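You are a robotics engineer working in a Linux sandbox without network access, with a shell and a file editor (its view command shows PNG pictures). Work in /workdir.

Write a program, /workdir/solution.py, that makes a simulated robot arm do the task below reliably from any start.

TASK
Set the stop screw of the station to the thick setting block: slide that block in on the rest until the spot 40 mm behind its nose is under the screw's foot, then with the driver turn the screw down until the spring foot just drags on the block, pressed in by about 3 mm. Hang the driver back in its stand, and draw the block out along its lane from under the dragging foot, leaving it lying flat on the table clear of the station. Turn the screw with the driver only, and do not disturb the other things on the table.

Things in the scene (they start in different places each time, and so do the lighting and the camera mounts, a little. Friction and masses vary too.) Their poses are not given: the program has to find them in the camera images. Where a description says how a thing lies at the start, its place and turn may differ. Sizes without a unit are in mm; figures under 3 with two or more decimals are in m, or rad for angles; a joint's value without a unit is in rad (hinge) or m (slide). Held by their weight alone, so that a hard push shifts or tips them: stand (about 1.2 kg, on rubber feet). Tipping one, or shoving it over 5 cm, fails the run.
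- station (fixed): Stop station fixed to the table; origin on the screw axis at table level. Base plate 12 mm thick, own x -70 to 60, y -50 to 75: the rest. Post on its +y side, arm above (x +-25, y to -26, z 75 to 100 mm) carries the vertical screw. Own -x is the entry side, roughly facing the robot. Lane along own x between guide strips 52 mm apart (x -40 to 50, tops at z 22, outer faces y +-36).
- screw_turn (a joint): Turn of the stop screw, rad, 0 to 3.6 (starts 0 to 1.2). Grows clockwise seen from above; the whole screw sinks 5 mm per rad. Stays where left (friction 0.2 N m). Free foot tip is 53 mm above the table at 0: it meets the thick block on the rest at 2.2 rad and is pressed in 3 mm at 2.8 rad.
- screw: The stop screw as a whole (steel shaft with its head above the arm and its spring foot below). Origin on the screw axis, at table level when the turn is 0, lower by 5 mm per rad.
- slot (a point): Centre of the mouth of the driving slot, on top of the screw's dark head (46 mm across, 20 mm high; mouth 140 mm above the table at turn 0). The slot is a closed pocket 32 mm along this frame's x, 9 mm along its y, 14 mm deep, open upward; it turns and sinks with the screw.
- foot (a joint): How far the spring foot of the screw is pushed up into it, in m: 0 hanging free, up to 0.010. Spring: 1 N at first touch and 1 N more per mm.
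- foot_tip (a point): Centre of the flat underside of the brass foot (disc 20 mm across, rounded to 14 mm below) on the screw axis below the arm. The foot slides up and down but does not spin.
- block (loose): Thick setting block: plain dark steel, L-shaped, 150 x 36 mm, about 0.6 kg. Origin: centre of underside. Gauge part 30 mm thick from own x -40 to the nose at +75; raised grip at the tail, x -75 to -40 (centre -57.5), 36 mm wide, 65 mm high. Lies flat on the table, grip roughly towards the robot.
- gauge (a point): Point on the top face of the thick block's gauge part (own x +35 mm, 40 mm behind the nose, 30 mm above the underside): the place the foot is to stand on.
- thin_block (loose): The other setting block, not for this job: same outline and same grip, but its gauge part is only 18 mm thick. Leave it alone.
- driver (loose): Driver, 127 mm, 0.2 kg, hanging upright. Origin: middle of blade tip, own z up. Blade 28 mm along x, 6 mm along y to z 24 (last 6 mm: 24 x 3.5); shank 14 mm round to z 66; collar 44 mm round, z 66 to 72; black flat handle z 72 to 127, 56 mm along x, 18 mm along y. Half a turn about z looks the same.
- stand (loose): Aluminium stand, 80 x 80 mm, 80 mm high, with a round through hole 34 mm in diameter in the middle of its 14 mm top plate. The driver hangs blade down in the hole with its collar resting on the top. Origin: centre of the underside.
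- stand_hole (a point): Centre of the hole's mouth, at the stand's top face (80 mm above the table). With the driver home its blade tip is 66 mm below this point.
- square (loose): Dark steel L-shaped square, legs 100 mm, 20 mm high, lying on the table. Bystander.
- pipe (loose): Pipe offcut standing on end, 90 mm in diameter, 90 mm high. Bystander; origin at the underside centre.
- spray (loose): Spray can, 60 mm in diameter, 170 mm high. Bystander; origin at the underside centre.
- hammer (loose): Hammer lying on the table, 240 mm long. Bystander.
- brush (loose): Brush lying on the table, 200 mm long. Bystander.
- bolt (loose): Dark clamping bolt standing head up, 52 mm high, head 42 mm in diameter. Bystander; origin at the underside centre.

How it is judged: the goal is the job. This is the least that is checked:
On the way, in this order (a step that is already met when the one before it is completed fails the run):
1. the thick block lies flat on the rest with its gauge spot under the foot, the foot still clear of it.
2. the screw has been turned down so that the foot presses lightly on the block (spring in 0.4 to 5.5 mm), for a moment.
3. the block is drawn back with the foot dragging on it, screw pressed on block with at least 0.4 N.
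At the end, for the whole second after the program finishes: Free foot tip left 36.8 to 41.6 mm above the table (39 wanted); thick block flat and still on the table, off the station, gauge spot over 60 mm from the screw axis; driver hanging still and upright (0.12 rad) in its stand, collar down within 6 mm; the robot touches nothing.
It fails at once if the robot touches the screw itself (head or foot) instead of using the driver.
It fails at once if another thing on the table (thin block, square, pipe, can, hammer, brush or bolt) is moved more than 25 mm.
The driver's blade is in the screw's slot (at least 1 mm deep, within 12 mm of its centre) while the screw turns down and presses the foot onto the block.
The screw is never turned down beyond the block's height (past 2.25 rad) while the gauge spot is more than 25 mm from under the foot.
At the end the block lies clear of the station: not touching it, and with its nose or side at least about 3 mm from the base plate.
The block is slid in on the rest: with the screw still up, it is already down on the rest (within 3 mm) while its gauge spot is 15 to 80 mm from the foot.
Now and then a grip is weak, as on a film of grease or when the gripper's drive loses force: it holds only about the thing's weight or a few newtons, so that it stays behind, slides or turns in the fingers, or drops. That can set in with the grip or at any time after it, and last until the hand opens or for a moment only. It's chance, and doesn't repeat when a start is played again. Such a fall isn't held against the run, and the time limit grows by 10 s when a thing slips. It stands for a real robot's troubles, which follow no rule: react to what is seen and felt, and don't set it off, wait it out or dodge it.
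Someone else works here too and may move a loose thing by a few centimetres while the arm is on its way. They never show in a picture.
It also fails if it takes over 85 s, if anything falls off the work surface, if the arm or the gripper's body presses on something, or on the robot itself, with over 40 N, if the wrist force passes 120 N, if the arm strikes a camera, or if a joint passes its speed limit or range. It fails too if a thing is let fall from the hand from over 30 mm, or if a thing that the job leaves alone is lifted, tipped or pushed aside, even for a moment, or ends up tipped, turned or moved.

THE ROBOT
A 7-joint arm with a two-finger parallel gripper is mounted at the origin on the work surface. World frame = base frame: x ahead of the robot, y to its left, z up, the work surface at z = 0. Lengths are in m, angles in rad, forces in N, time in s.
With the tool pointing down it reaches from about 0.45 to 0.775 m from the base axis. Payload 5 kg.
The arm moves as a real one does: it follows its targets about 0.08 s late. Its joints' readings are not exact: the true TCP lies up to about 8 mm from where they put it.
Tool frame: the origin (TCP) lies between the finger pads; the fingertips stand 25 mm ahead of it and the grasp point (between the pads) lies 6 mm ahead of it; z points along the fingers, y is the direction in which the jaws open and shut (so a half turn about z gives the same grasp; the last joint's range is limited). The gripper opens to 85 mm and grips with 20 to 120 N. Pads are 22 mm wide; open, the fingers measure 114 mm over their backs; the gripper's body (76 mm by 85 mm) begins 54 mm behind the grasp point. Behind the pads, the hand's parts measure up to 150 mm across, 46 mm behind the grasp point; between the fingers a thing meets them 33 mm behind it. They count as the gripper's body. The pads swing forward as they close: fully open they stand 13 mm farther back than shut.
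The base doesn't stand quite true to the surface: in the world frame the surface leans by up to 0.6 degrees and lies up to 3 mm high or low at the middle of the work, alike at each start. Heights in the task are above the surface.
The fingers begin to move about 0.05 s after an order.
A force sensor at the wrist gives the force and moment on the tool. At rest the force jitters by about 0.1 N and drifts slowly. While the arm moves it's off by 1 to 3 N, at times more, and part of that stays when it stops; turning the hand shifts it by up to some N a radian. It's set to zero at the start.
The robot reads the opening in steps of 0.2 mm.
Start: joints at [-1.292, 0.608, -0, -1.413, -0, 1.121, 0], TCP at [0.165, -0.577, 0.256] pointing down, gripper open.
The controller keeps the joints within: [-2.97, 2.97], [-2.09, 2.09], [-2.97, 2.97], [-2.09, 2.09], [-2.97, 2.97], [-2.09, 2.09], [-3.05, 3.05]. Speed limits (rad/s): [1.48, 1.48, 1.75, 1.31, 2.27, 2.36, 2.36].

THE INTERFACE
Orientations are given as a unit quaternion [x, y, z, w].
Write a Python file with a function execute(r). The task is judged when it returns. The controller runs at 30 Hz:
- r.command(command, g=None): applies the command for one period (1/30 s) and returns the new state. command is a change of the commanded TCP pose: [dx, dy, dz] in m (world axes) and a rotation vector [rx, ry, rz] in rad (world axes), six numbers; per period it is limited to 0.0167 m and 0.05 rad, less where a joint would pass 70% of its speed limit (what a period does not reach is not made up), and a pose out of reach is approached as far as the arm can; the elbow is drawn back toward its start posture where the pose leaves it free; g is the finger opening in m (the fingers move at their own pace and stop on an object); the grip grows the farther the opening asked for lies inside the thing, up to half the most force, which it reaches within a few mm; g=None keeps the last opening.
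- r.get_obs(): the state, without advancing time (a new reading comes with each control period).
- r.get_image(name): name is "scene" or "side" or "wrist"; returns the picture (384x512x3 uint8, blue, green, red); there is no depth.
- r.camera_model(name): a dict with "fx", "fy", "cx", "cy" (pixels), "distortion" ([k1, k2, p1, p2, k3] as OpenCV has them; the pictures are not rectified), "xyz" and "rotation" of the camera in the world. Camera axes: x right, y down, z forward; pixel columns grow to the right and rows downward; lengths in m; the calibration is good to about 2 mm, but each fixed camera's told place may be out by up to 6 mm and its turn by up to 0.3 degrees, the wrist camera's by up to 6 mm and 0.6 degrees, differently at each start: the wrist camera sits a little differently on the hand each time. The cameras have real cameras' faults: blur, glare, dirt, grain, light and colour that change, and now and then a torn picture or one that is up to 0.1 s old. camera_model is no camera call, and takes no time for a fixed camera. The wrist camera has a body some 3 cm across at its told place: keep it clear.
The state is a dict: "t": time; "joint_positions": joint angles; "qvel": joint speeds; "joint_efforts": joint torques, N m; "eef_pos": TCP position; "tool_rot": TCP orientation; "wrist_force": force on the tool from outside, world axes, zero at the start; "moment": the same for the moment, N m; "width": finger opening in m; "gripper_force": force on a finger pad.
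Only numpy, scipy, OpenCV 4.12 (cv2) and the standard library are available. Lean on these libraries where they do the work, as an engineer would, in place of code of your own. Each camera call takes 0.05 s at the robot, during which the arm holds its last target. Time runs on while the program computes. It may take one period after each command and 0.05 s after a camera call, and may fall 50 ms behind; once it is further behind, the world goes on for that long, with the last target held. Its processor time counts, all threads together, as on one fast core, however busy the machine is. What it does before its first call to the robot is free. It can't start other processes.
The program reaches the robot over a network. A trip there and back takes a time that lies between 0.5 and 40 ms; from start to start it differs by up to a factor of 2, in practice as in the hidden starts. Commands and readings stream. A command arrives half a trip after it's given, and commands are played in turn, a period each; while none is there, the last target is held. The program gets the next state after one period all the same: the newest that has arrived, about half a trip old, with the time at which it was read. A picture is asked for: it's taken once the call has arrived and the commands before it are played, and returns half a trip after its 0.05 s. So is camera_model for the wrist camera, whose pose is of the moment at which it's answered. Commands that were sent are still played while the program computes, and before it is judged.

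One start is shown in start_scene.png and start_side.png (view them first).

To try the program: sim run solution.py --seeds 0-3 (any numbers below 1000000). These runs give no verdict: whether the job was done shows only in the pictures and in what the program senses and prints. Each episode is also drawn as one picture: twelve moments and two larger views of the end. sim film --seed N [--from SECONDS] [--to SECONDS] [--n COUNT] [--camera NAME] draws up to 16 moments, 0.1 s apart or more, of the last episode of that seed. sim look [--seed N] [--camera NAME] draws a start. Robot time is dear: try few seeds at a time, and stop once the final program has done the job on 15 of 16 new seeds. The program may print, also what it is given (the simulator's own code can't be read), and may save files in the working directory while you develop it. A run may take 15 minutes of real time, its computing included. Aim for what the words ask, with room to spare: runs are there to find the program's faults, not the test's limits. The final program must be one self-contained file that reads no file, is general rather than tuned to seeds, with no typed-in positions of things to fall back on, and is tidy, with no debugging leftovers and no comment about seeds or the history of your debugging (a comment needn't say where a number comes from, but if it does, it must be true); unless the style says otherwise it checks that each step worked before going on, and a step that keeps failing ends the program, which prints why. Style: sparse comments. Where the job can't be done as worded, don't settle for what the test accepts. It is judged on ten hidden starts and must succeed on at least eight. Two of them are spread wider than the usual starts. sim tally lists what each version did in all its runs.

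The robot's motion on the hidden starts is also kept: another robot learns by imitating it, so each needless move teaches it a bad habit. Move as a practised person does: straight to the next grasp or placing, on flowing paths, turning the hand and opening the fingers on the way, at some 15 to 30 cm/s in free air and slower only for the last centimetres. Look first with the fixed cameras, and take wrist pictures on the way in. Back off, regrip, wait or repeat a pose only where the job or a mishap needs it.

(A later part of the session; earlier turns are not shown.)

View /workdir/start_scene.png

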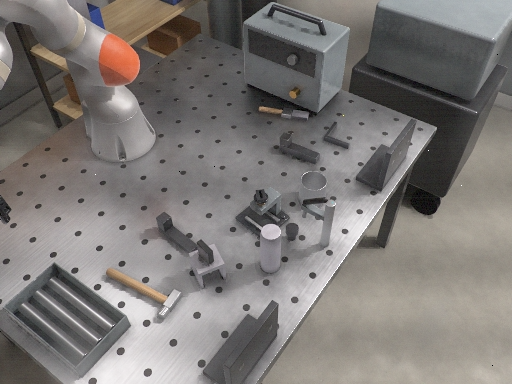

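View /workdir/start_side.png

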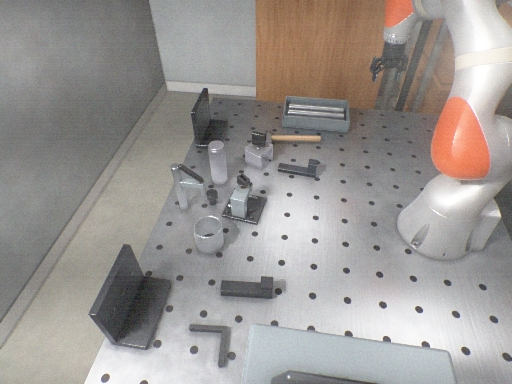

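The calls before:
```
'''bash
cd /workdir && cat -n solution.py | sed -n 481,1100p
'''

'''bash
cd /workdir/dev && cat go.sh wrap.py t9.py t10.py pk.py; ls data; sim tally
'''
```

```text
   481	        """Pushes outward the places that lie too near the base."""
   482	        x, y, z = self.wrists(places).T
   483	        short = np.maximum(np.sqrt(np.maximum((FOLDED - 0.002) ** 2 - z * z, 0) / (x * x + y * y)) - 1, 0)
   484	        return places + np.c_[x * short, y * short, np.zeros((len(x), 3))]
   485	
   486	    def route(self, start, goal, body, obstacles, vias=(), floor=0.0):
   487	        """Legs of the cheapest way, direct or by one of the vias, pulled taut over what stands in between."""
   488	        ways = []
   489	        for corners in [(start, goal)] + [(start, via, goal) for via in vias]:
   490	            ground = np.r_[0, np.cumsum(norm(np.diff(corners, axis=0)[:, :2], axis=1) + 1e-4)]
   491	            s = np.linspace(0, ground[-1], 8 + int(ground[-1] / 0.008))
   492	            places = np.stack([np.interp(s, ground, column) for column in np.transpose(corners)], 1)
   493	            places[:, 2] = np.linspace(start[2], goal[2], len(s))
   494	            places[1:-1] = self.within_reach(places[1:-1])
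   495	            z = np.maximum(places[:, 2], np.maximum(needed_height(places, body, obstacles), floor))
   496	            i = 0
   497	            while i < len(z) - 1:
   498	                j = i + 1 + np.argmax((z[i + 1:] - z[i]) / (s[i + 1:] - s[i]))
   499	                z[i:j + 1] = np.linspace(z[i], z[j], j - i + 1)
   500	                i = j
   501	            places[:, 2] = z
   502	            ways.append(np.vstack([start, places, goal]))
   503	        best = min(ways, key=lambda way: norm(np.diff(way[:, :3], axis=0), axis=1).sum() + 1.5 * way[:, 2].max())
   504	        return [(place, FAST) for place in best[1:]]
   505	
   506	    def timed_path(self, legs, blend):
   507	        """One place per period through legs of (place, speed), with rounded corners and soft ends."""
   508	        places, speeds = [self.place], []
   509	        for place, speed in legs:
   510	            n = 1 + int(norm(place[:3] - places[-1][:3]) / 0.01)
   511	            places += list(np.linspace(places[-1], place, n + 1)[1:])
   512	            speeds += [speed] * n
   513	        places = np.vstack([self.place, self.within_reach(np.array(places[1:]))])
   514	        step = np.diff(places, axis=0)
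   515	        spent = np.max([norm(step[:, :3], axis=1) / speeds, norm(step[:, 3:], axis=1) / np.clip(np.multiply(speeds, 5), 0.7, 1.35),
   516	                        (np.abs(np.diff(self.rough_joints(places), axis=0)) / JOINT_SPEEDS).max(1)], 0)
   517	        clock = np.r_[0, np.cumsum(spent + 1e-6)]
   518	        half = round(blend / DT / 2)
   519	        ticks = np.arange(1 - half, clock[-1] / DT + half + 1) * DT
   520	        path = np.stack([np.interp(ticks, clock, column) for column in places.T], 1)
   521	        window = np.hanning(2 * half + 3)[1:-1]
   522	        return convolve1d(path, window / window.sum(), axis=0, mode='nearest')
   523	
   524	    def step(self, place):
   525	        self.place, self.roll = place, 0.85 * self.roll
   526	        want = self.to_robot() @ hand_pose(place) @ twist(self.roll)
   527	        facing = Rot.from_matrix(self.sent[:3, :3])
   528	        shift, turn = want[:3, 3] - self.sent[:3, 3], (Rot.from_matrix(want[:3, :3]) * facing.inv()).as_rotvec()
   529	        shift, turn = shift / max(1, norm(shift) / 0.016), turn / max(1, norm(turn) / 0.049)
   530	        self.sent = pose(self.sent[:3, 3] + shift, (Rot.from_rotvec(turn) * facing).as_rotvec())
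   531	        self.state = self.r.command(np.r_[shift, turn], self.opening)
   532	        self.recent = self.recent[1:] + [self.state]
   533	
   534	    def move(self, *legs, until=(), give=None, blend=0.33):
   535	        """Follows the legs, yielding by give() each period. Stops and returns True if a test in until comes true."""
   536	        aside = np.zeros(5)
   537	        for place in self.timed_path(legs, blend):
   538	            if give:
   539	                aside[:3] += give()
   540	            self.step(place + aside)
   541	            if any(test() for test in until):
   542	                self.step(hand_place(self.tool, self.place[3]))
   543	                return True
   544	        return False
   545	
   546	    def fingers(self, opening):
   547	        """Orders an opening and waits for the fingers to get there or to stop on something."""
   548	        self.opening = opening
   549	        for n in range(45):
   550	            self.step(self.place)
   551	            if n > 4 and (abs(self.width - opening) < 3 * MM or abs(self.width - self.recent[1]['width']) < 0.3 * MM):
   552	                break
   553	
   554	    def bump(self, limit):
   555	        zero = self.force
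   556	        return lambda: norm(self.force - zero) > limit
   557	
   558	    def jolt(self):
   559	        """A test for a sudden change of the moment about the jaws' axis, the hand's own inertia left aside."""
   560	        history = []
   561	
   562	        def test():
   563	            a, b, c = self.recent[1:]
   564	            if c['t'] - a['t'] > 2.6 * DT or min(c['t'] - b['t'], b['t'] - a['t']) < 0.7 * DT:
   565	                return False
   566	            speeds = (b['eef_pos'] - a['eef_pos']) / (b['t'] - a['t']), (c['eef_pos'] - b['eef_pos']) / (c['t'] - b['t'])
   567	            axes = Rot.from_quat(b['tool_rot']).as_matrix().T
   568	            history.append(axes[1] @ b['moment'] + (0.22 * axes[0] - 0.04 * axes[2]) @ (speeds[1] - speeds[0]) / DT)
   569	            return len(history) > 4 and np.abs(history[-2:] - np.median(history[-14:-2])).min() > 0.13
   570	        return test
   571	
   572	    def gliding(self, support):
   573	        """Yields up and down so that the vertical force stays at support."""
   574	        return lambda: (0, 0, np.clip(self.force[2] - support, -3, 20) * 0.008 * MM)
   575	
   576	    def centring(self):
   577	        """Yields to forces beyond the sensor's drift."""
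   578	        zero = self.force
   579	        return lambda: (self.force - zero - np.clip(self.force - zero, -4, 4)) * 0.01 * MM
   580	
   581	
   582	# ---------------------------------------------------------------- the job
   583	
   584	REST, PLATE_EDGE = 0.012, -0.070
   585	NOSE, GAUGE = 0.075, 0.035
   586	GRIP_X, GRIP_Z, GRIP_WIDTH = -0.0575, 0.058, 0.036      # where the block is held, in its own frame
   587	LEAN_IN, LEAN_OUT = 0.27, 0.33      # the most lean that keeps hand and camera off the screw's head, up and turned down
   588	HANG, STAND_TOP = 0.014, 0.080      # heights of the hanging driver's tip and of the stand
   589	HANDLE_Z, HANDLE_WIDTH, HANDLE_LENGTH, SHANK_WIDTH, COLLAR = 0.107, 0.018, 0.056, 0.014, 0.069
   590	LYING = np.array([[0, 0, -1, COLLAR], [1, 0, 0, 0], [0, -1, 0, 0], [0, 0, 0, 1]])      # blade along +x from the collar
   591	ON_TABLE = pose((0, 0, 0.022), (0, -0.24, 0)) @ LYING
   592	ON_STAND = pose((0, 0, 0.094), (0, -0.08, 0)) @ LYING   # the collar sunk in the hole
   593	DRIVER_HELD = pose((0, 0, HANDLE_Z)) @ DOWNWARD
   594	MOUTH, SLOT_DEPTH, BLADE_DEPTH = 0.140, 0.014, 0.011
   595	SINK, SET_TURN, BACKLASH = 0.005, 2.8, 0.13
   596	SCREW_MOTION = np.array([[0, 0, -SINK, 0, 0, -1]])
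   597	BLOCK_OPENING, DRIVER_OPENING, FIRM_GRIP = 0.049, 0.042, 45
   598	MIDDLE, RANGE = np.array([0.58, 0.0]), (0.26, 0.54)     # the part of the table that the hand can get at
   599	
   600	BARE_HAND = [(0, 0.05, 0.025), (0, 0.08, -0.03), (0.085, 0.03, -0.07)]
   601	WITH_BLOCK = BARE_HAND + [(ahead, 0.022, GRIP_Z) for ahead in (0, 0.03, 0.06, 0.09, 0.115)]
   602	WITH_DRIVER = BARE_HAND + [(0, 0.016, HANDLE_Z)]
   603	WITH_LYING_DRIVER = BARE_HAND + [(0, 0.085, 0.04)]
   604	NARROW_HAND = [(0, 0.025, 0.025), (0, 0.055, -0.045), (0.07, 0.025, -0.09)]
   605	
   606	
   607	class Job:
   608	    def __init__(self, r):
   609	        self.r, self.arm = r, Arm(r)
   610	        self.cameras = {name: r.camera_model(name) for name in ('scene', 'side')}
   611	        self.camera_poses = {name: from_quat(m['xyz'], m['rotation']) for name, m in self.cameras.items()}
   612	        self.held = None            # pose of the held thing in the tool's frame
   613	        self.driver_at = 'stand'    # or 'slot', 'air', 'lost'
   614	        self.stand, self.block_lost = None, False
   615	
   616	    def run(self):
   617	        self.attempt(self.survey)
   618	        self.attempt(self.calibrate)
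   619	        self.attempt(self.insert_block, self.let_go_of_block)
   620	        self.attempt(self.set_screw, self.secure_driver)
   621	        self.attempt(self.hang_driver, self.secure_driver)
   622	        self.attempt(self.draw_block, self.let_go_of_block)
   623	        self.arm.move((self.arm.place + 0.06 * UP, FAST))
   624	
   625	    @staticmethod
   626	    def attempt(step, recover=None, tries=4):
   627	        for left in reversed(range(tries)):
   628	            try:
   629	                return step()
   630	            except Mishap as mishap:
   631	                print(f'{step.__name__}: {mishap}')
   632	                if recover:
   633	                    recover()
   634	                if not left:
   635	                    raise GiveUp(f'{step.__name__} keeps failing: {mishap}') from None
   636	
   637	    # ---- looking
   638	
   639	    def fixed_views(self, frames=1):
   640	        return [View(np.mean([self.r.get_image(name) for _ in range(frames)], 0), model, self.camera_poses[name])
   641	                for name, model in self.cameras.items()]
   642	
   643	    def glance(self):
   644	        """A wrist picture, placed by the joints alone."""
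   645	        arm, image = self.arm, self.r.get_image('wrist')
   646	        arm.state = self.r.get_obs()
   647	        view = View(image, arm.lens, arm.tool @ arm.cal.mount())
   648	        view.hiders = [(hand_shape(arm.width), arm.tool)]
   649	        return view
   650	
   651	    def look(self, calibrate=True):
   652	        """All three cameras' views. The hand comes to rest during the first two; the third calibrates the arm."""
   653	        arm, views = self.arm, self.fixed_views()
   654	        for _ in range(3 if calibrate else 0):
   655	            view = self.glance()
   656	            holes = locate(view, self.nodes, 0.02)
   657	            if holes is not None and arm.cal.see_holes(view, holes, arm.state['joint_positions']):
   658	                break
   659	        else:
   660	            view = self.glance()
   661	        if calibrate:
   662	            arm.resync()
   663	        for each in views + [view]:
   664	            each.hiders = [(hand_shape(arm.width), arm.tool)]
   665	        return views + [view]
   666	
   667	    def survey(self):
   668	        nodes, views = np.mgrid[-2:10, -8:9, 0:1].reshape(3, -1).T * GRID, self.fixed_views(2)
   669	        shifts = np.vstack([np.diff(find_holes(view, nodes, 0.048, 0.003), axis=0)[0] for view in views])
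   670	        if len(shifts) < 20:
   671	            raise Mishap('the table cannot be made out')
   672	        self.nodes = nodes + np.median(shifts, 0)
   673	        for name, view in zip(self.cameras, views):
   674	            if locate(view, self.nodes, 0.024) is None:
   675	                raise Mishap(f'the {name} picture is spoilt')
   676	            self.camera_poses[name] = view.T
   677	        starts = likely_poses(STATION, views, MIDDLE, (0.24, 0.32), np.arange(-0.9, 0.91, 0.1), 2)
   678	        self.station, found = best_fit(STATION, starts, views)
   679	        if found < 0.45:
   680	            raise Mishap('the station is not seen')
   681	        if not self.find_driver_in_stand(views, MIDDLE, RANGE):
   682	            raise Mishap('the driver is not seen in its stand')
   683	        self.find_blocks(views)
   684	        self.can = likely_poses(CAN, views, MIDDLE + (0.1, 0), RANGE, [0.0], 1)[0]
   685	        self.turn = self.read_turn(views, -0.1, 1.3)
   686	
   687	    def calibrate(self):
   688	        arm, view = self.arm, self.glance()
   689	        view.T = arm.cal.told_mount
   690	        shift, found = find_pads(view, arm.width)
   691	        view.T = arm.tool @ arm.cal.mount()
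   692	        holes = locate(view, self.nodes, 0.04)
   693	        if found < 0.3 or holes is None or not arm.cal.see_pads(shift):
   694	            raise Mishap('the wrist picture is spoilt')
   695	        arm.cal.see_holes(view, holes, arm.state['joint_positions'])
   696	        arm.rebase()
   697	
   698	    def find_driver_in_stand(self, views, centre, reach):
   699	        yaws, fits = np.arange(20) * np.pi / 20, []
   700	        starts = [] if self.stand is None else [(self.driver, self.stand)]
   701	        stand, stand_yaw, cells = sweep(STAND, views, centre, reach, yaws)
   702	        handle, handle_yaw, _ = sweep(HANDLE, views, centre, reach, yaws, pose((0, 0, HANG)))
   703	        near = cv2.dilate(handle, np.ones((5, 5)))
   704	        for i, j in peaks(stand + near, 2):
   705	            around = np.s_[max(i - 2, 0):i + 3, max(j - 2, 0):j + 3]
   706	            k = np.unravel_index(handle[around].argmax(), handle[around].shape)
   707	            starts.append((flat(*cells[around][k], handle_yaw[around][k], HANG), flat(*cells[i, j], stand_yaw[i, j])))
   708	        for driver, base in starts:
   709	            driver, a = fit_edges(HANDLE, driver, views)
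   710	            base, b = fit_edges(STAND, base, views, hiders=[(HANDLE, driver)])
   711	            fits.append((a, b, driver, base))
   712	        a, b, driver, base = max(fits, key=lambda f: f[0] + f[1])
   713	        print('DBG stand', round(a, 2), round(b, 2), untwist(base), untwist(inv(base) @ driver))
   714	        if a < 0.45 or b < 0.35 or norm((driver - base)[:2, 3]) > 0.013:
   715	            return False
   716	        self.stand, self.driver = base, driver
   717	        return True
   718	
   719	    def find_stand(self, views, hiders):
   720	        yaws = yaw_of(self.stand) + np.arange(-0.5, 0.51, 0.1)
   721	        starts = [self.stand] + likely_poses(STAND, views, self.stand[:2, 3], 0.07, yaws, 2)
   722	        stand, found = best_fit(STAND, starts, views, PLANAR, hiders)
   723	        print('DBG empty stand', round(found, 2), untwist(inv(self.stand) @ stand) * 1e3)
   724	        if found < 0.33:
   725	            raise Mishap('the stand is not seen')
   726	        self.stand = stand
   727	
   728	    def find_blocks(self, views):
   729	        """Finds the likeliest pair of a thick and a thin block."""
   730	        found = []
   731	        for shape in (THICK, THIN):
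   732	            for T in likely_poses(shape, views, MIDDLE, RANGE, np.arange(-1.3, 1.31, 0.1), 3):
   733	                if all(norm((T - other)[:2, 3]) > 0.06 for other in [self.station] + [f[0][0] for f in found]):
   734	                    starts = [T @ pose((0, y, 0)) for y in (-0.004, 0, 0.004)]
   735	                    found.append((best_fit(THICK, starts, views), best_fit(THIN, starts, views)))
< truncated lines 256-377 >
... done, views = True, [self.glance()]
   858	            T = self.arm.tool @ self.held
   859	            fits = [fit_edges(shape, T @ change, views, freedom, widths=(1.2,)) for change in [np.eye(4), *slipped]]
   860	            F, found = max(fits, key=lambda f: f[1])
   861	            shift = norm(apply(F, shape.points) - apply(T, shape.points), axis=1).max()
   862	            print('DBG glance', np.round([f[1] for f in fits], 2), round(shift * 1e3, 1))
   863	            return shift > 7 * MM and found > fits[0][1] + 0.04
   864	        return test
   865	
   866	    # ---- the block
   867	
   868	    def in_lane(self, nose, height=REST):
   869	        return self.station @ pose((nose - NOSE, 0, height))
   870	
   871	    def propped(self, nose):
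   872	        """The block in line with the lane, its tail on the table and its nose over the plate's edge."""
   873	        return self.in_lane(nose, 0) @ pitched(-np.arctan2(REST, PLATE_EDGE - nose + 2 * NOSE), -NOSE)
   874	
   875	    def nose(self):
   876	        return apply(inv(self.station) @ self.block, (NOSE, 0, 0))
   877	
   878	    def is_in_lane(self):
   879	        x, y, _ = self.nose()
   880	        return x > -0.04 and abs(y) < 0.03 and abs(wrap(yaw_of(self.block) - yaw_of(self.station))) < 0.4
   881	
   882	    def is_seated(self):
   883	        x, y, z = apply(inv(self.station) @ self.block, (GAUGE, 0, 0))
   884	        return abs(x) < 7 * MM and abs(y) < 9 * MM and abs(z - REST) < 2 * MM
   885	
   886	    def is_clear(self):
   887	        outline = apply(inv(self.station) @ self.block, THICK.points)[:, :2]
   888	        gap = norm(outline - np.clip(outline, STATION.lo[0, :2], STATION.hi[0, :2]), axis=1).min()
   889	        return gap > 6 * MM and self.block[2, 3] < 4 * MM
   890	
   891	    def grip_place(self, block, lean=0.0):
   892	        return np.r_[apply(block, (GRIP_X, 0, GRIP_Z)), yaw_of(block), lean]
   893	
   894	    def nearest_nose(self, wanted, height, lean):
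   895	        """The nose's position nearest to wanted at which the hand, so leaning, can hold the block in the lane."""
   896	        return next((x for x in np.arange(wanted, 0.03, MM)
   897	                     if self.arm.reaches(self.grip_place(self.in_lane(x, height), lean))), 0.03)
   898	
   899	    def take_block(self, bound_for, most_lean, done):
   900	        """Grasps the block, leaning as much as the way to bound_for takes. False if it turns out to be done()."""
   901	        arm = self.arm
   902	
   903	        def grip():
   904	            lean = arm.least_lean([self.grip_place(T) for T in (self.block, bound_for)], most_lean)
   905	            place = self.grip_place(self.block, min(lean, most_lean - np.arcsin(self.block[2, 0])))
   906	            beside_stand = norm(place[:2] - self.stand[:2, 3]) < 0.115
   907	            return place + 0.006 * beside_stand * UP
   908	
   909	        for _ in range(2):
   910	            self.approach(grip() + 0.075 * UP, BLOCK_OPENING)
   911	            self.find_block(self.look())
   912	            if done():
   913	                return False
   914	            if norm((grip() - arm.place)[:2]) < 0.05:
   915	                break
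   916	        self.grasp(grip(), GRIP_WIDTH, 'block')
   917	        self.held = inv(hand_pose(arm.place)) @ self.block
   918	        return True
   919	
   920	    def carry_block(self):
   921	        """Lifts the block and lands its nose on the rest, short of the foot."""
   922	        arm, clear = self.arm, 0.036
   923	        nose = self.nearest_nose(-0.036, REST, self.carrying(self.in_lane(0))[4])
   924	        if nose > -0.013:
   925	            raise GiveUp('the station stands too near the base to slide the block in')
   926	        entry = self.in_lane(nose, clear)
   927	        goal = self.carrying(entry @ pose((0, 0 if nose < -0.033 else -0.075, 0)))
   928	        vias = [self.carrying(entry @ pose((x, y, 0))) for x in (0, -0.03) for y in (-0.07, -0.12, 0.12)]
   929	        lifted, landing = arm.place + 0.03 * UP, self.carrying(self.in_lane(max(nose, -0.030)))
   930	        start, jolt = arm.place[2], arm.jolt()
   931	        drooped = [pitched(angle, GRIP_X, GRIP_Z - 0.01) for angle in (0.06, 0.12, 0.18)]
   932	        tests = [self.lost, self.weak, self.borne(), arm.bump(25),
   933	                 self.slipping(THICK, drooped + [pose((0, 0, -0.015))], np.array([(0, 0, 0, 0, 1, 0)]), 0.012),
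   934	                 lambda: arm.tool[2, 3] > min(start, landing[2]) + 0.006 and jolt()]
   935	        arm.move((lifted, BRISK), *arm.route(lifted, goal, WITH_BLOCK, self.obstacles(False), vias, GRIP_Z + clear),
   936	                 (self.carrying(entry), BRISK), (landing + 3 * MM * UP, SLOW), (landing + 0.3 * MM * UP, CREEP),
   937	                 until=tests, blend=0.4)
   938	        if self.lost() or norm((arm.place - landing)[:3]) > 3.5 * MM:
   939	            raise Mishap('the block slipped or met something on the way')
   940	
   941	    def level_block(self):
   942	        """Raises the tail of a block that is propped on the plate's edge."""
   943	        if self.block[2, 0] > 0.03:
   944	            self.arm.move((self.carrying(self.in_lane(self.nose()[0], REST + MM)), SLOW), until=[self.arm.bump(25)])
   945	
   946	    def slide_block(self, goal, speed):
   947	        arm = self.arm
   948	        goal[2] = arm.place[2]
   949	        if arm.move((goal, speed), until=[self.lost, arm.bump(25)], give=arm.gliding(self.unloaded - 2), blend=0.27):
   950	            raise Mishap('the block slipped or jammed in the lane')
   951	
   952	    def insert_block(self):
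   953	        if not self.take_block(self.in_lane(-0.036), LEAN_IN, self.is_seated):
   954	            return
   955	        if self.is_in_lane():
   956	            self.level_block()
   957	        else:
   958	            self.carry_block()
   959	        self.slide_block(self.carrying(self.in_lane(NOSE - GAUGE)), 0.09)
   960	        self.block = self.in_lane(NOSE - GAUGE)
   961	        self.find_block(self.release(BLOCK_OPENING))
   962	        if not self.is_seated():
   963	            raise Mishap('the gauge spot is not under the foot')
   964	
   965	    def draw_block(self):
   966	        arm, wanted = self.arm, PLATE_EDGE - 0.015
   967	        if not self.take_block(self.in_lane(wanted, 0), LEAN_OUT, self.is_clear):
   968	            return
   969	        self.level_block()
   970	        nose = self.nearest_nose(wanted, 0, self.carrying(self.in_lane(0))[4])
   971	        out, legs = self.in_lane(nose, 0), []
   972	        self.slide_block(self.carrying(out), 0.12)
   973	        if nose > PLATE_EDGE - 0.009:       # the arm cannot draw it back far enough: set it beside the plate
   974	            sides = [out @ pose((0, y, 0)) for y in (-0.083, 0.108)]
   975	            out = min(sides, key=lambda T: needed_height(self.carrying(T)[None], WITH_BLOCK, self.obstacles(False)[2:])[0])
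   976	            legs = [(arm.place + 0.016 * UP, SLOW), (self.carrying(out) + 0.028 * UP, BRISK)]
   977	        down = self.carrying(out)
   978	        arm.move(*legs, (down + 3 * MM * UP, SLOW), (down + 0.6 * MM * UP, CREEP), until=[self.lost, self.borne()],
   979	                 blend=0.27)
   980	        if self.lost() or arm.place[2] > down[2] + 5 * MM:
   981	            raise Mishap('the block slipped before it was down')
   982	        self.block = out
   983	        self.find_block(self.release(BLOCK_OPENING))
   984	        if not self.is_clear():
   985	            raise Mishap('the block is not clear of the station')
   986	
   987	    def let_go_of_block(self):
   988	        """Sets down what is left in the fingers, pressing a drooping block flat, and looks where it lies."""
   989	        arm = self.arm
   990	        if self.held is None:
   991	            return
   992	        if not self.lost() and needed_height(arm.place[None], WITH_BLOCK[3:], self.obstacles(False)[2:])[0]:
   993	            above = np.r_[self.carrying(self.block)[:2], arm.place[2], self.carrying(self.block)[3:]]
   994	            arm.move((above, BRISK), until=[self.lost, arm.bump(20)])      # not onto the things it is crossing
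   995	        T = arm.tool @ self.held
   996	        self.block, self.block_lost = flat(*T[:2, 3], yaw_of(T)), True
   997	        room = T[2, 3] - 0.010 - REST * (norm((T - self.station)[:2, 3]) < 0.1)
   998	        if not self.lost() and room > 0:
   999	            low = arm.place - room * UP
  1000	            arm.move((low + min(room, 0.02) * UP, SLOW), (low, 0.02), blend=0.2,
  1001	                     until=[self.lost, lambda: arm.force[2] - self.unloaded > 12])
  1002	        self.held = None
  1003	        arm.fingers(BLOCK_OPENING)
  1004	
  1005	    # ---- the driver
  1006	
  1007	    def slot_yaw(self):
  1008	        """Of the hand's yaws at which the blade fits the slot, the one that leaves the last joint most room."""
  1009	        swing, span = azimuth(self.station), SET_TURN + BACKLASH - self.turn
  1010	        return min(yaw_of(self.station) - self.turn + np.pi * np.arange(3),
  1011	                   key=lambda yaw: max(abs(swing - yaw), abs(swing - yaw + span)))
  1012	
  1013	    def over_slot(self, height, yaw, turn=None):
  1014	        mouth = self.head(self.turn if turn is None else turn)[:3, 3]
  1015	        return self.carrying(flat(*mouth[:2], yaw, mouth[2] + height), yaw)
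  1016	
  1017	    def handle_place(self, bound_for):
  1018	        """The grasp on the hanging driver that takes the least turning, from here and on to the yaw bound_for."""
  1019	        here = self.arm.place[3]
  1020	        yaws = [yaw for yaw in yaw_of(self.driver) + np.pi * np.arange(-2, 3) if abs(azimuth(self.driver) - yaw) < 2.8]
  1021	        yaw = min(yaws, key=lambda yaw: abs(yaw - here) + 1.5 * abs(bound_for - yaw))
  1022	        return np.r_[self.driver[:2, 3], HANG + HANDLE_Z, yaw, 0]
  1023	
  1024	    def take_driver(self):
  1025	        arm = self.arm
  1026	        self.approach(self.handle_place(self.slot_yaw()) + 0.07 * UP, DRIVER_OPENING)
  1027	        views = self.look()
  1028	        if not (self.find_driver_in_stand(views, self.stand[:2, 3], 0.06)
  1029	                or self.find_driver_in_stand(views, self.stand[:2, 3], 0.15)):
  1030	            raise Mishap('the driver is not seen in its stand')
  1031	        self.grasp(self.handle_place(arm.place[3]), HANDLE_WIDTH, 'driver')
  1032	        self.held = DRIVER_HELD
  1033	
  1034	    def carry_driver(self, hover):
  1035	        """Lifts the driver out of the stand or the slot, if it is in one, and takes it to the hover place."""
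  1036	        arm, legs, tests = self.arm, [], [self.lost, self.arm.bump(20)]
  1037	        if self.driver_at == 'stand':
  1038	            centred = np.r_[self.stand[:2, 3], arm.place[2:]]
  1039	            legs = [(arm.place + 3 * MM * UP, SLOW), (centred + 0.018 * UP, SLOW), (centred + 0.085 * UP, BRISK)]
  1040	        elif self.driver_at == 'slot':
  1041	            free = arm.place + wrap(yaw_of(self.head(self.turn)) - arm.place[3], np.pi) * YAW
  1042	            legs = [(free, SLOW), (free + 0.016 * UP, SLOW), (free + 0.035 * UP, BRISK)]
  1043	        if legs:
  1044	            inside = arm.place[2] + (0.05 if self.driver_at == 'stand' else 0.006)
  1045	            slid = [pose((0, 0, -z)) for z in (0.006, 0.012, 0.018)]
  1046	            tests += [self.slipping(DRIVER, slid, np.eye(6)[[2]], 0.01), lambda: arm.place[2] < inside and self.weak()]
  1047	        start, source = legs[-1][0] if legs else arm.place, arm.place
  1048	        was, self.driver_at = self.driver_at, 'air'
  1049	        if arm.move(*legs, *arm.route(start, hover, WITH_DRIVER, self.obstacles()), until=tests, blend=0.4):
  1050	            if not self.lost() and arm.place[2] - source[2] < 0.06 and norm((arm.place - source)[:2]) < 0.012:
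  1051	                self.driver_at = was
  1052	            raise Mishap('the driver slipped or met something on the way')
  1053	
  1054	    def check_hold(self, views):
  1055	        """Follows the driver if it has slid or turned in the fingers."""
  1056	        T = self.arm.tool @ self.held
  1057	        fit, found = fit_edges(DRIVER, T, views, IN_JAWS)
  1058	        print('DBG hold', round(found, 2), untwist(inv(T) @ fit)[[0, 2, 4]] * 1e3)
  1059	        if found < 0.5:
  1060	            starts = [T @ pitched(angle, 0, HANDLE_Z) @ pose((0, 0, z))
  1061	                      for z in np.arange(-0.036, 0.01, 0.009) for angle in np.arange(-0.3, 0.31, 0.1)]
  1062	            other, better = best_fit(DRIVER, starts, views, IN_JAWS)
  1063	            print('DBG hold wide', round(better, 2), untwist(inv(T) @ other)[[0, 2, 4]] * 1e3)
  1064	            if better > found + 0.05:
  1065	                fit = other
  1066	        x, _, z, _, pitch, _ = untwist(inv(T) @ fit)
  1067	        if abs(x) > 4 * MM or abs(pitch) > 0.05:
  1068	            self.held = inv(self.arm.tool) @ fit
  1069	        elif abs(z) > 2.5 * MM:
  1070	            self.held = self.held @ pose((0, 0, z))
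  1071	
  1072	    def enter_slot(self):
  1073	        arm, yaw = self.arm, self.slot_yaw()
  1074	        self.carry_driver(self.over_slot(0.032, yaw) - 0.02 * np.array([np.cos(yaw), np.sin(yaw), 0, 0, 0]))
  1075	        views = self.look()
  1076	        self.check_hold(views)
  1077	        self.check_seat(views)
  1078	        self.aim_at_slot(views)
  1079	        yaw += wrap(yaw_of(self.head(self.turn)) - yaw, np.pi)
  1080	        arm.move((self.over_slot(0.012, yaw), BRISK), (self.over_slot(2 * MM, yaw), SLOW),
  1081	                 (self.over_slot(-7 * MM, yaw), CREEP), (self.over_slot(-BLADE_DEPTH, yaw), 0.03),
  1082	                 until=[self.lost, self.borne(), arm.bump(15)], blend=0.2)
  1083	        self.depth = self.over_slot(0, yaw)[2] - arm.place[2]
  1084	        print('DBG depth', self.depth)
  1085	        if self.lost() or self.depth < 4.5 * MM:
  1086	            raise Mishap('the blade did not go into the slot')
  1087	        self.driver_at = 'slot'
  1088	
  1089	    def aim_at_slot(self, views):
  1090	        """Reads the screw's turn, then sharpens it and the place of its axis in the wrist picture."""
  1091	        hiders = [(DRIVER, self.arm.tool @ self.held)]
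  1092	        self.turn = self.read_turn(views, -0.1, self.turn + 0.3, hiders)
  1093	        head = self.head(self.turn)
  1094	        fit, found = fit_edges(HEAD, head, views[-1:], np.vstack([SCREW_MOTION, PLANAR[:2]]), hiders)
  1095	        x, y, _, _, _, twisted = untwist(inv(head) @ fit)
  1096	        print('DBG aim', round(found, 2), round(x * 1e3, 1), round(y * 1e3, 1), round(twisted, 3))
  1097	        if found > 0.45 and np.hypot(x, y) < 2.5 * MM and abs(twisted) < 0.12:
  1098	            self.station[:2, 3], self.turn = fit[:2, 3], self.turn - twisted
  1099	
  1100	    def check_seat(self, views):
```

```text
#!/bin/bash
cd /workdir
[ -f dev/ctl.py ] && cat dev/vis.py dev/ctl.py > solution.py
(cat solution.py dev/wrap.py; echo "FAULTS = [$2]") > dev/logged.py
sim run dev/logged.py --seeds $1 > /tmp/o.txt; cat /tmp/o.txt
python3 - <<'P'
import re,os
for s,k in re.findall(r'seed (\d+): .*?KEY (\d+)',open('/tmp/o.txt').read(),re.S): os.rename(f'data/k{k}.pkl',f'data/r{s}.pkl')
P


_execute = execute
def execute(r):
    import pickle, traceback, builtins
    np.set_printoptions(suppress=True, precision=4, linewidth=160)
    L = {'log': [], 'pics': [], 'out': []}
    st = {'on': [], 'now': 0}; saved = {}
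    def hook(name):
        fn = saved[name] = getattr(Job, name); n = [0]
        def call(self, *a, **k):
            n[0] += 1
            for f in FAULTS:
                if f[:2] == (name, n[0]):
                    st['on'].append((st['now'] + f[2], *f[3:])); print('INJECT', f)
            return fn(self, *a, **k)
        setattr(Job, name, call)
    for name in {f[0] for f in FAULTS}: hook(name)
    class W:
        def command(self, c, g=None):
            fake = False
            for f in list(st['on']):
                t0, dur, w, grease = f
                if st['now'] >= t0:
                    if g >= 0.025 or st['now'] > t0 + dur: st['on'].remove(f)
                    else: g = w; fake = grease
            s = r.command(c, g); st['now'] = s['t']
            if fake: s = dict(s, gripper_force=60.0)
            L['log'].append((np.array(c), g, s)); return s
        def get_obs(self): return r.get_obs()
        def camera_model(self, n):
            L[n] = r.camera_model(n); return L[n]
        def get_image(self, n):
            im = r.get_image(n); L['pics'].append((n, im, r.get_obs())); return im
    def p(*a):
        t = r.get_obs()['t']; L['out'].append((t, ' '.join(map(str, a)))); builtins.print('%5.1f' % t, *a)
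    globals()['print'] = p
    init = Job.__init__
    def keep(self, r):
        L['job'] = self; init(self, r)
    Job.__init__ = keep
    try:
        _execute(W())
    except Exception:
        builtins.print(traceback.format_exc())
    j = L.pop('job'); Job.__init__ = init
    for k, v in saved.items(): setattr(Job, k, v)
    L['vars'] = {k: v for k, v in vars(j).items() if isinstance(v, (np.ndarray, float, dict))}
    L['cal'] = (j.arm.cal.x, j.arm.cal.told_mount)
    k = int(L['scene']['xyz'][0] * 1e6); builtins.print('KEY', k)
    pickle.dump(L, open('/workdir/data/k%d.pkl' % k, 'wb'))
import sys,pickle,time; sys.path.insert(0,'/workdir')
from solution import *
np.set_printoptions(suppress=True,precision=4,linewidth=160)
class Fake:
    def __init__(s,d): s.d=d; s.n={}
    def get_obs(s): return s.d['obs']
    def camera_model(s,n): return s.d[n+'_m']
    def get_image(s,n): s.n[n]=s.n.get(n,-1)+1; return s.d[n][s.n[n]%len(s.d[n])]
if __name__=='__main__':
  for s in range(12):
    d=pickle.load(open(f'../data/s{s}.pkl','rb')); t=time.process_time()
    j=Job(Fake(d)); print('seed',s); j.survey(); j.calibrate(); print(time.process_time()-t)
import sys,pickle,time; sys.path.insert(0,'/workdir')
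from solution import *
np.set_printoptions(suppress=True,precision=1,linewidth=160)
def draw(im,v,shape,T,k,col=(0,0,255)):
    P=apply(T,shape.points); S=shape.spans@T[:3,:3].T; ok=v.sees(P,[(shape,T)])
    a=(v.project(P-S*.3)+.5)*k-.5; b=(v.project(P+S*.3)+.5)*k-.5
    for p,q in zip(a[ok],b[ok]): cv2.line(im,tuple((p*16).astype(int)),tuple((q*16).astype(int)),col,1,cv2.LINE_AA,4)
def big(v,k):
    g=cv2.resize(v.gray,None,fx=k,fy=k,interpolation=cv2.INTER_CUBIC).clip(0,255)
    return cv2.cvtColor((255*(g/255)**.6).astype(np.uint8),cv2.COLOR_GRAY2BGR)
def crop(im,v,T,k,h,z=.05):
    c=(v.project(apply(T,[0,0,z]))*k).astype(int); im=cv2.copyMakeBorder(im,h,h,h,h,0); c=np.clip(c,0,[512*k,384*k])
    return im[c[1]:c[1]+2*h,c[0]:c[0]+2*h]
def load(s):
    L=pickle.load(open(f'/workdir/data/r{s}.pkl','rb')); cal=Calibration(L['cal'][1]); cal.x=L['cal'][0]; return L,cal
def view(L,cal,i):
    n,im,o=L['pics'][i]; tool=cal.tool(o['joint_positions'])
    v=View(im,L[n],tool@cal.mount() if n=='wrist' else L['vars']['camera_poses'][n]); v.hiders=[(hand_shape(o['width']),tool)]
    return v,tool
if __name__=='__main__':
  tiles=[]
  D=Shape([(-26.5, 26.5, -8.5, 8.5, 72, 125), (-14, 14, -3, 3, 6, 24), (-12, 12, -1.75, 1.75, 0, 6),(-6,6,-6,6,24,66)],
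               hiders=[(-19, 19, -10, 10, 66.1, 71.5), (-10, 10, -19, 19, 66.1, 71.5), (-15, 15, -15, 15, 66.1, 71.5)],
               rings=[(21.5, 72),(21.5,66)], step=6)
  for s in range(1,8):
    L,cal=load(s); k=max(i for i,p in enumerate(L['pics']) if p[0]=='side')
    vs=[view(L,cal,i)[0] for i in (k-2,k-1,k)]; tool=view(L,cal,k)[1]
    held=pose((0,0,.107))@np.diag([1.,-1,-1,1]); T0=tool@held
    for sh in (DRIVER,D):
        f=[fit_edges(sh,T0@pose((0,0,-z)),vs,IN_JAWS) for z in (0,.004,.008,.012,.02)]
        print(s,*['%.2f %s'%(q,untwist(inv(T0)@T)[[0,2,4]]*1e3) for T,q,_ in f])
    if s in (1,4,5,6):
      for v in vs:
        k=4 if v is vs[0] else 7
        im=big(v,k); draw(im,v,D,T0,k); tiles.append(crop(im,v,T0,k,240,.09))
  cv2.imwrite('../pics/a.png',np.vstack([np.hstack(tiles[i::3]) for i in range(3)]))
  for s in range(1,8):
    L,cal=load(s); S=[x[2] for x in L['log']]
    t0=[t for t,x in L['out'] if x.startswith('grip')][0]; t1=[t for t,x in L['out'] if x.startswith('in hand')][0]
    e=[x for x in S if x['t']<t0-.35][-1]
    S=[x for x in S if t0+.25<x['t']<t1-.2]
    p=np.array([x['eef_pos'] for x in S]); R=Rot.from_quat([x['tool_rot'] for x in S])[1:-1]
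    a=R.inv().apply(np.diff(p,2,axis=0)*900); M=R.inv().apply([x['moment'] for x in S[1:-1]]); F=R.inv().apply([x['wrist_force'] for x in S[1:-1]])
    M0=Rot.from_quat(e['tool_rot']).inv().apply(e['moment'])
    A=np.c_[np.ones(len(a)),a[:,0],a[:,2]]; c=np.linalg.lstsq(A,M[:,1]-M0[1],rcond=None)[0]
    print(s,'My',(c*100),'raw range',np.array([M[:,1].min(),M[:,1].max()]-M0[1])*100,'res',np.abs(M[:,1]-M0[1]-A@c).max()*100,'Fz',np.array([F[:,2].min(),F[:,2].max()]))
import sys,pickle,numpy as np
for s in sys.argv[1:]:
    L=pickle.load(open(f'/workdir/data/r{s}.pkl','rb'))
    t=np.array([x[2]['t'] for x in L['log']]); F=np.array([x[2]['wrist_force'] for x in L['log']]); n=np.linalg.norm(F,axis=1)
    print(s,[(round(float(t[i]),1),F[i].round().astype(int).tolist()) for i in range(len(t)) if n[i]>14 and n[i]==n[max(0,i-15):i+15].max()])
version 1, dev/grab.py: 2 runs, on seeds 0-1; peak wrist force 0 N, highest fall 0 mm, largest shift of a thing to be left alone 0 mm
version 2, dev/grab.py: 12 runs, on seeds 0-11; peak wrist force 0 N, highest fall 0 mm, largest shift of a thing to be left alone 0 mm
version 3, dev/explore.py: 2 runs, on seeds 1,7; peak wrist force 4 N, highest fall 0 mm, largest shift of a thing to be left alone 0 mm
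version 4, dev/logged.py: 1 runs, on seeds 7; peak wrist force 22 N, highest fall 0 mm, largest shift of a thing to be left alone 0 mm
version 5, dev/logged.py: 1 runs, on seeds 7; peak wrist force 69 N, highest fall 0 mm, largest shift of a thing to be left alone 0 mm
version 6, dev/logged.py: 6 runs, on seeds 1-6; peak wrist force 30 N, highest fall 0 mm, largest shift of a thing to be left alone 0 mm
version 7, dev/logged.py: 3 runs, on seeds 1-2,6; peak wrist force 56 N, highest fall 0 mm, largest shift of a thing to be left alone 0 mm
version 8, dev/logged.py: 2 runs, on seeds 8-9; peak wrist force 10 N, highest fall 92 mm, largest shift of a thing to be left alone 0 mm
version 9, dev/logged.py: 2 runs, on seeds 8-9; peak wrist force 10 N, highest fall 102 mm, largest shift of a thing to be left alone 1 mm
version 10, dev/logged.py: 1 runs, on seeds 10; peak wrist force 66 N, highest fall 9 mm, largest shift of a thing to be left alone 0 mm
version 11, dev/logged.py: 1 runs, on seeds 11; peak wrist force 55 N, highest fall 5 mm, largest shift of a thing to be left alone 0 mm
version 12, dev/logged.py: 8 runs, on seeds 20-27; peak wrist force 14 N, highest fall 0 mm, largest shift of a thing to be left alone 0 mm
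The program as it stands hasn't run.
ls: cannot access 'data': No such file or directory
```

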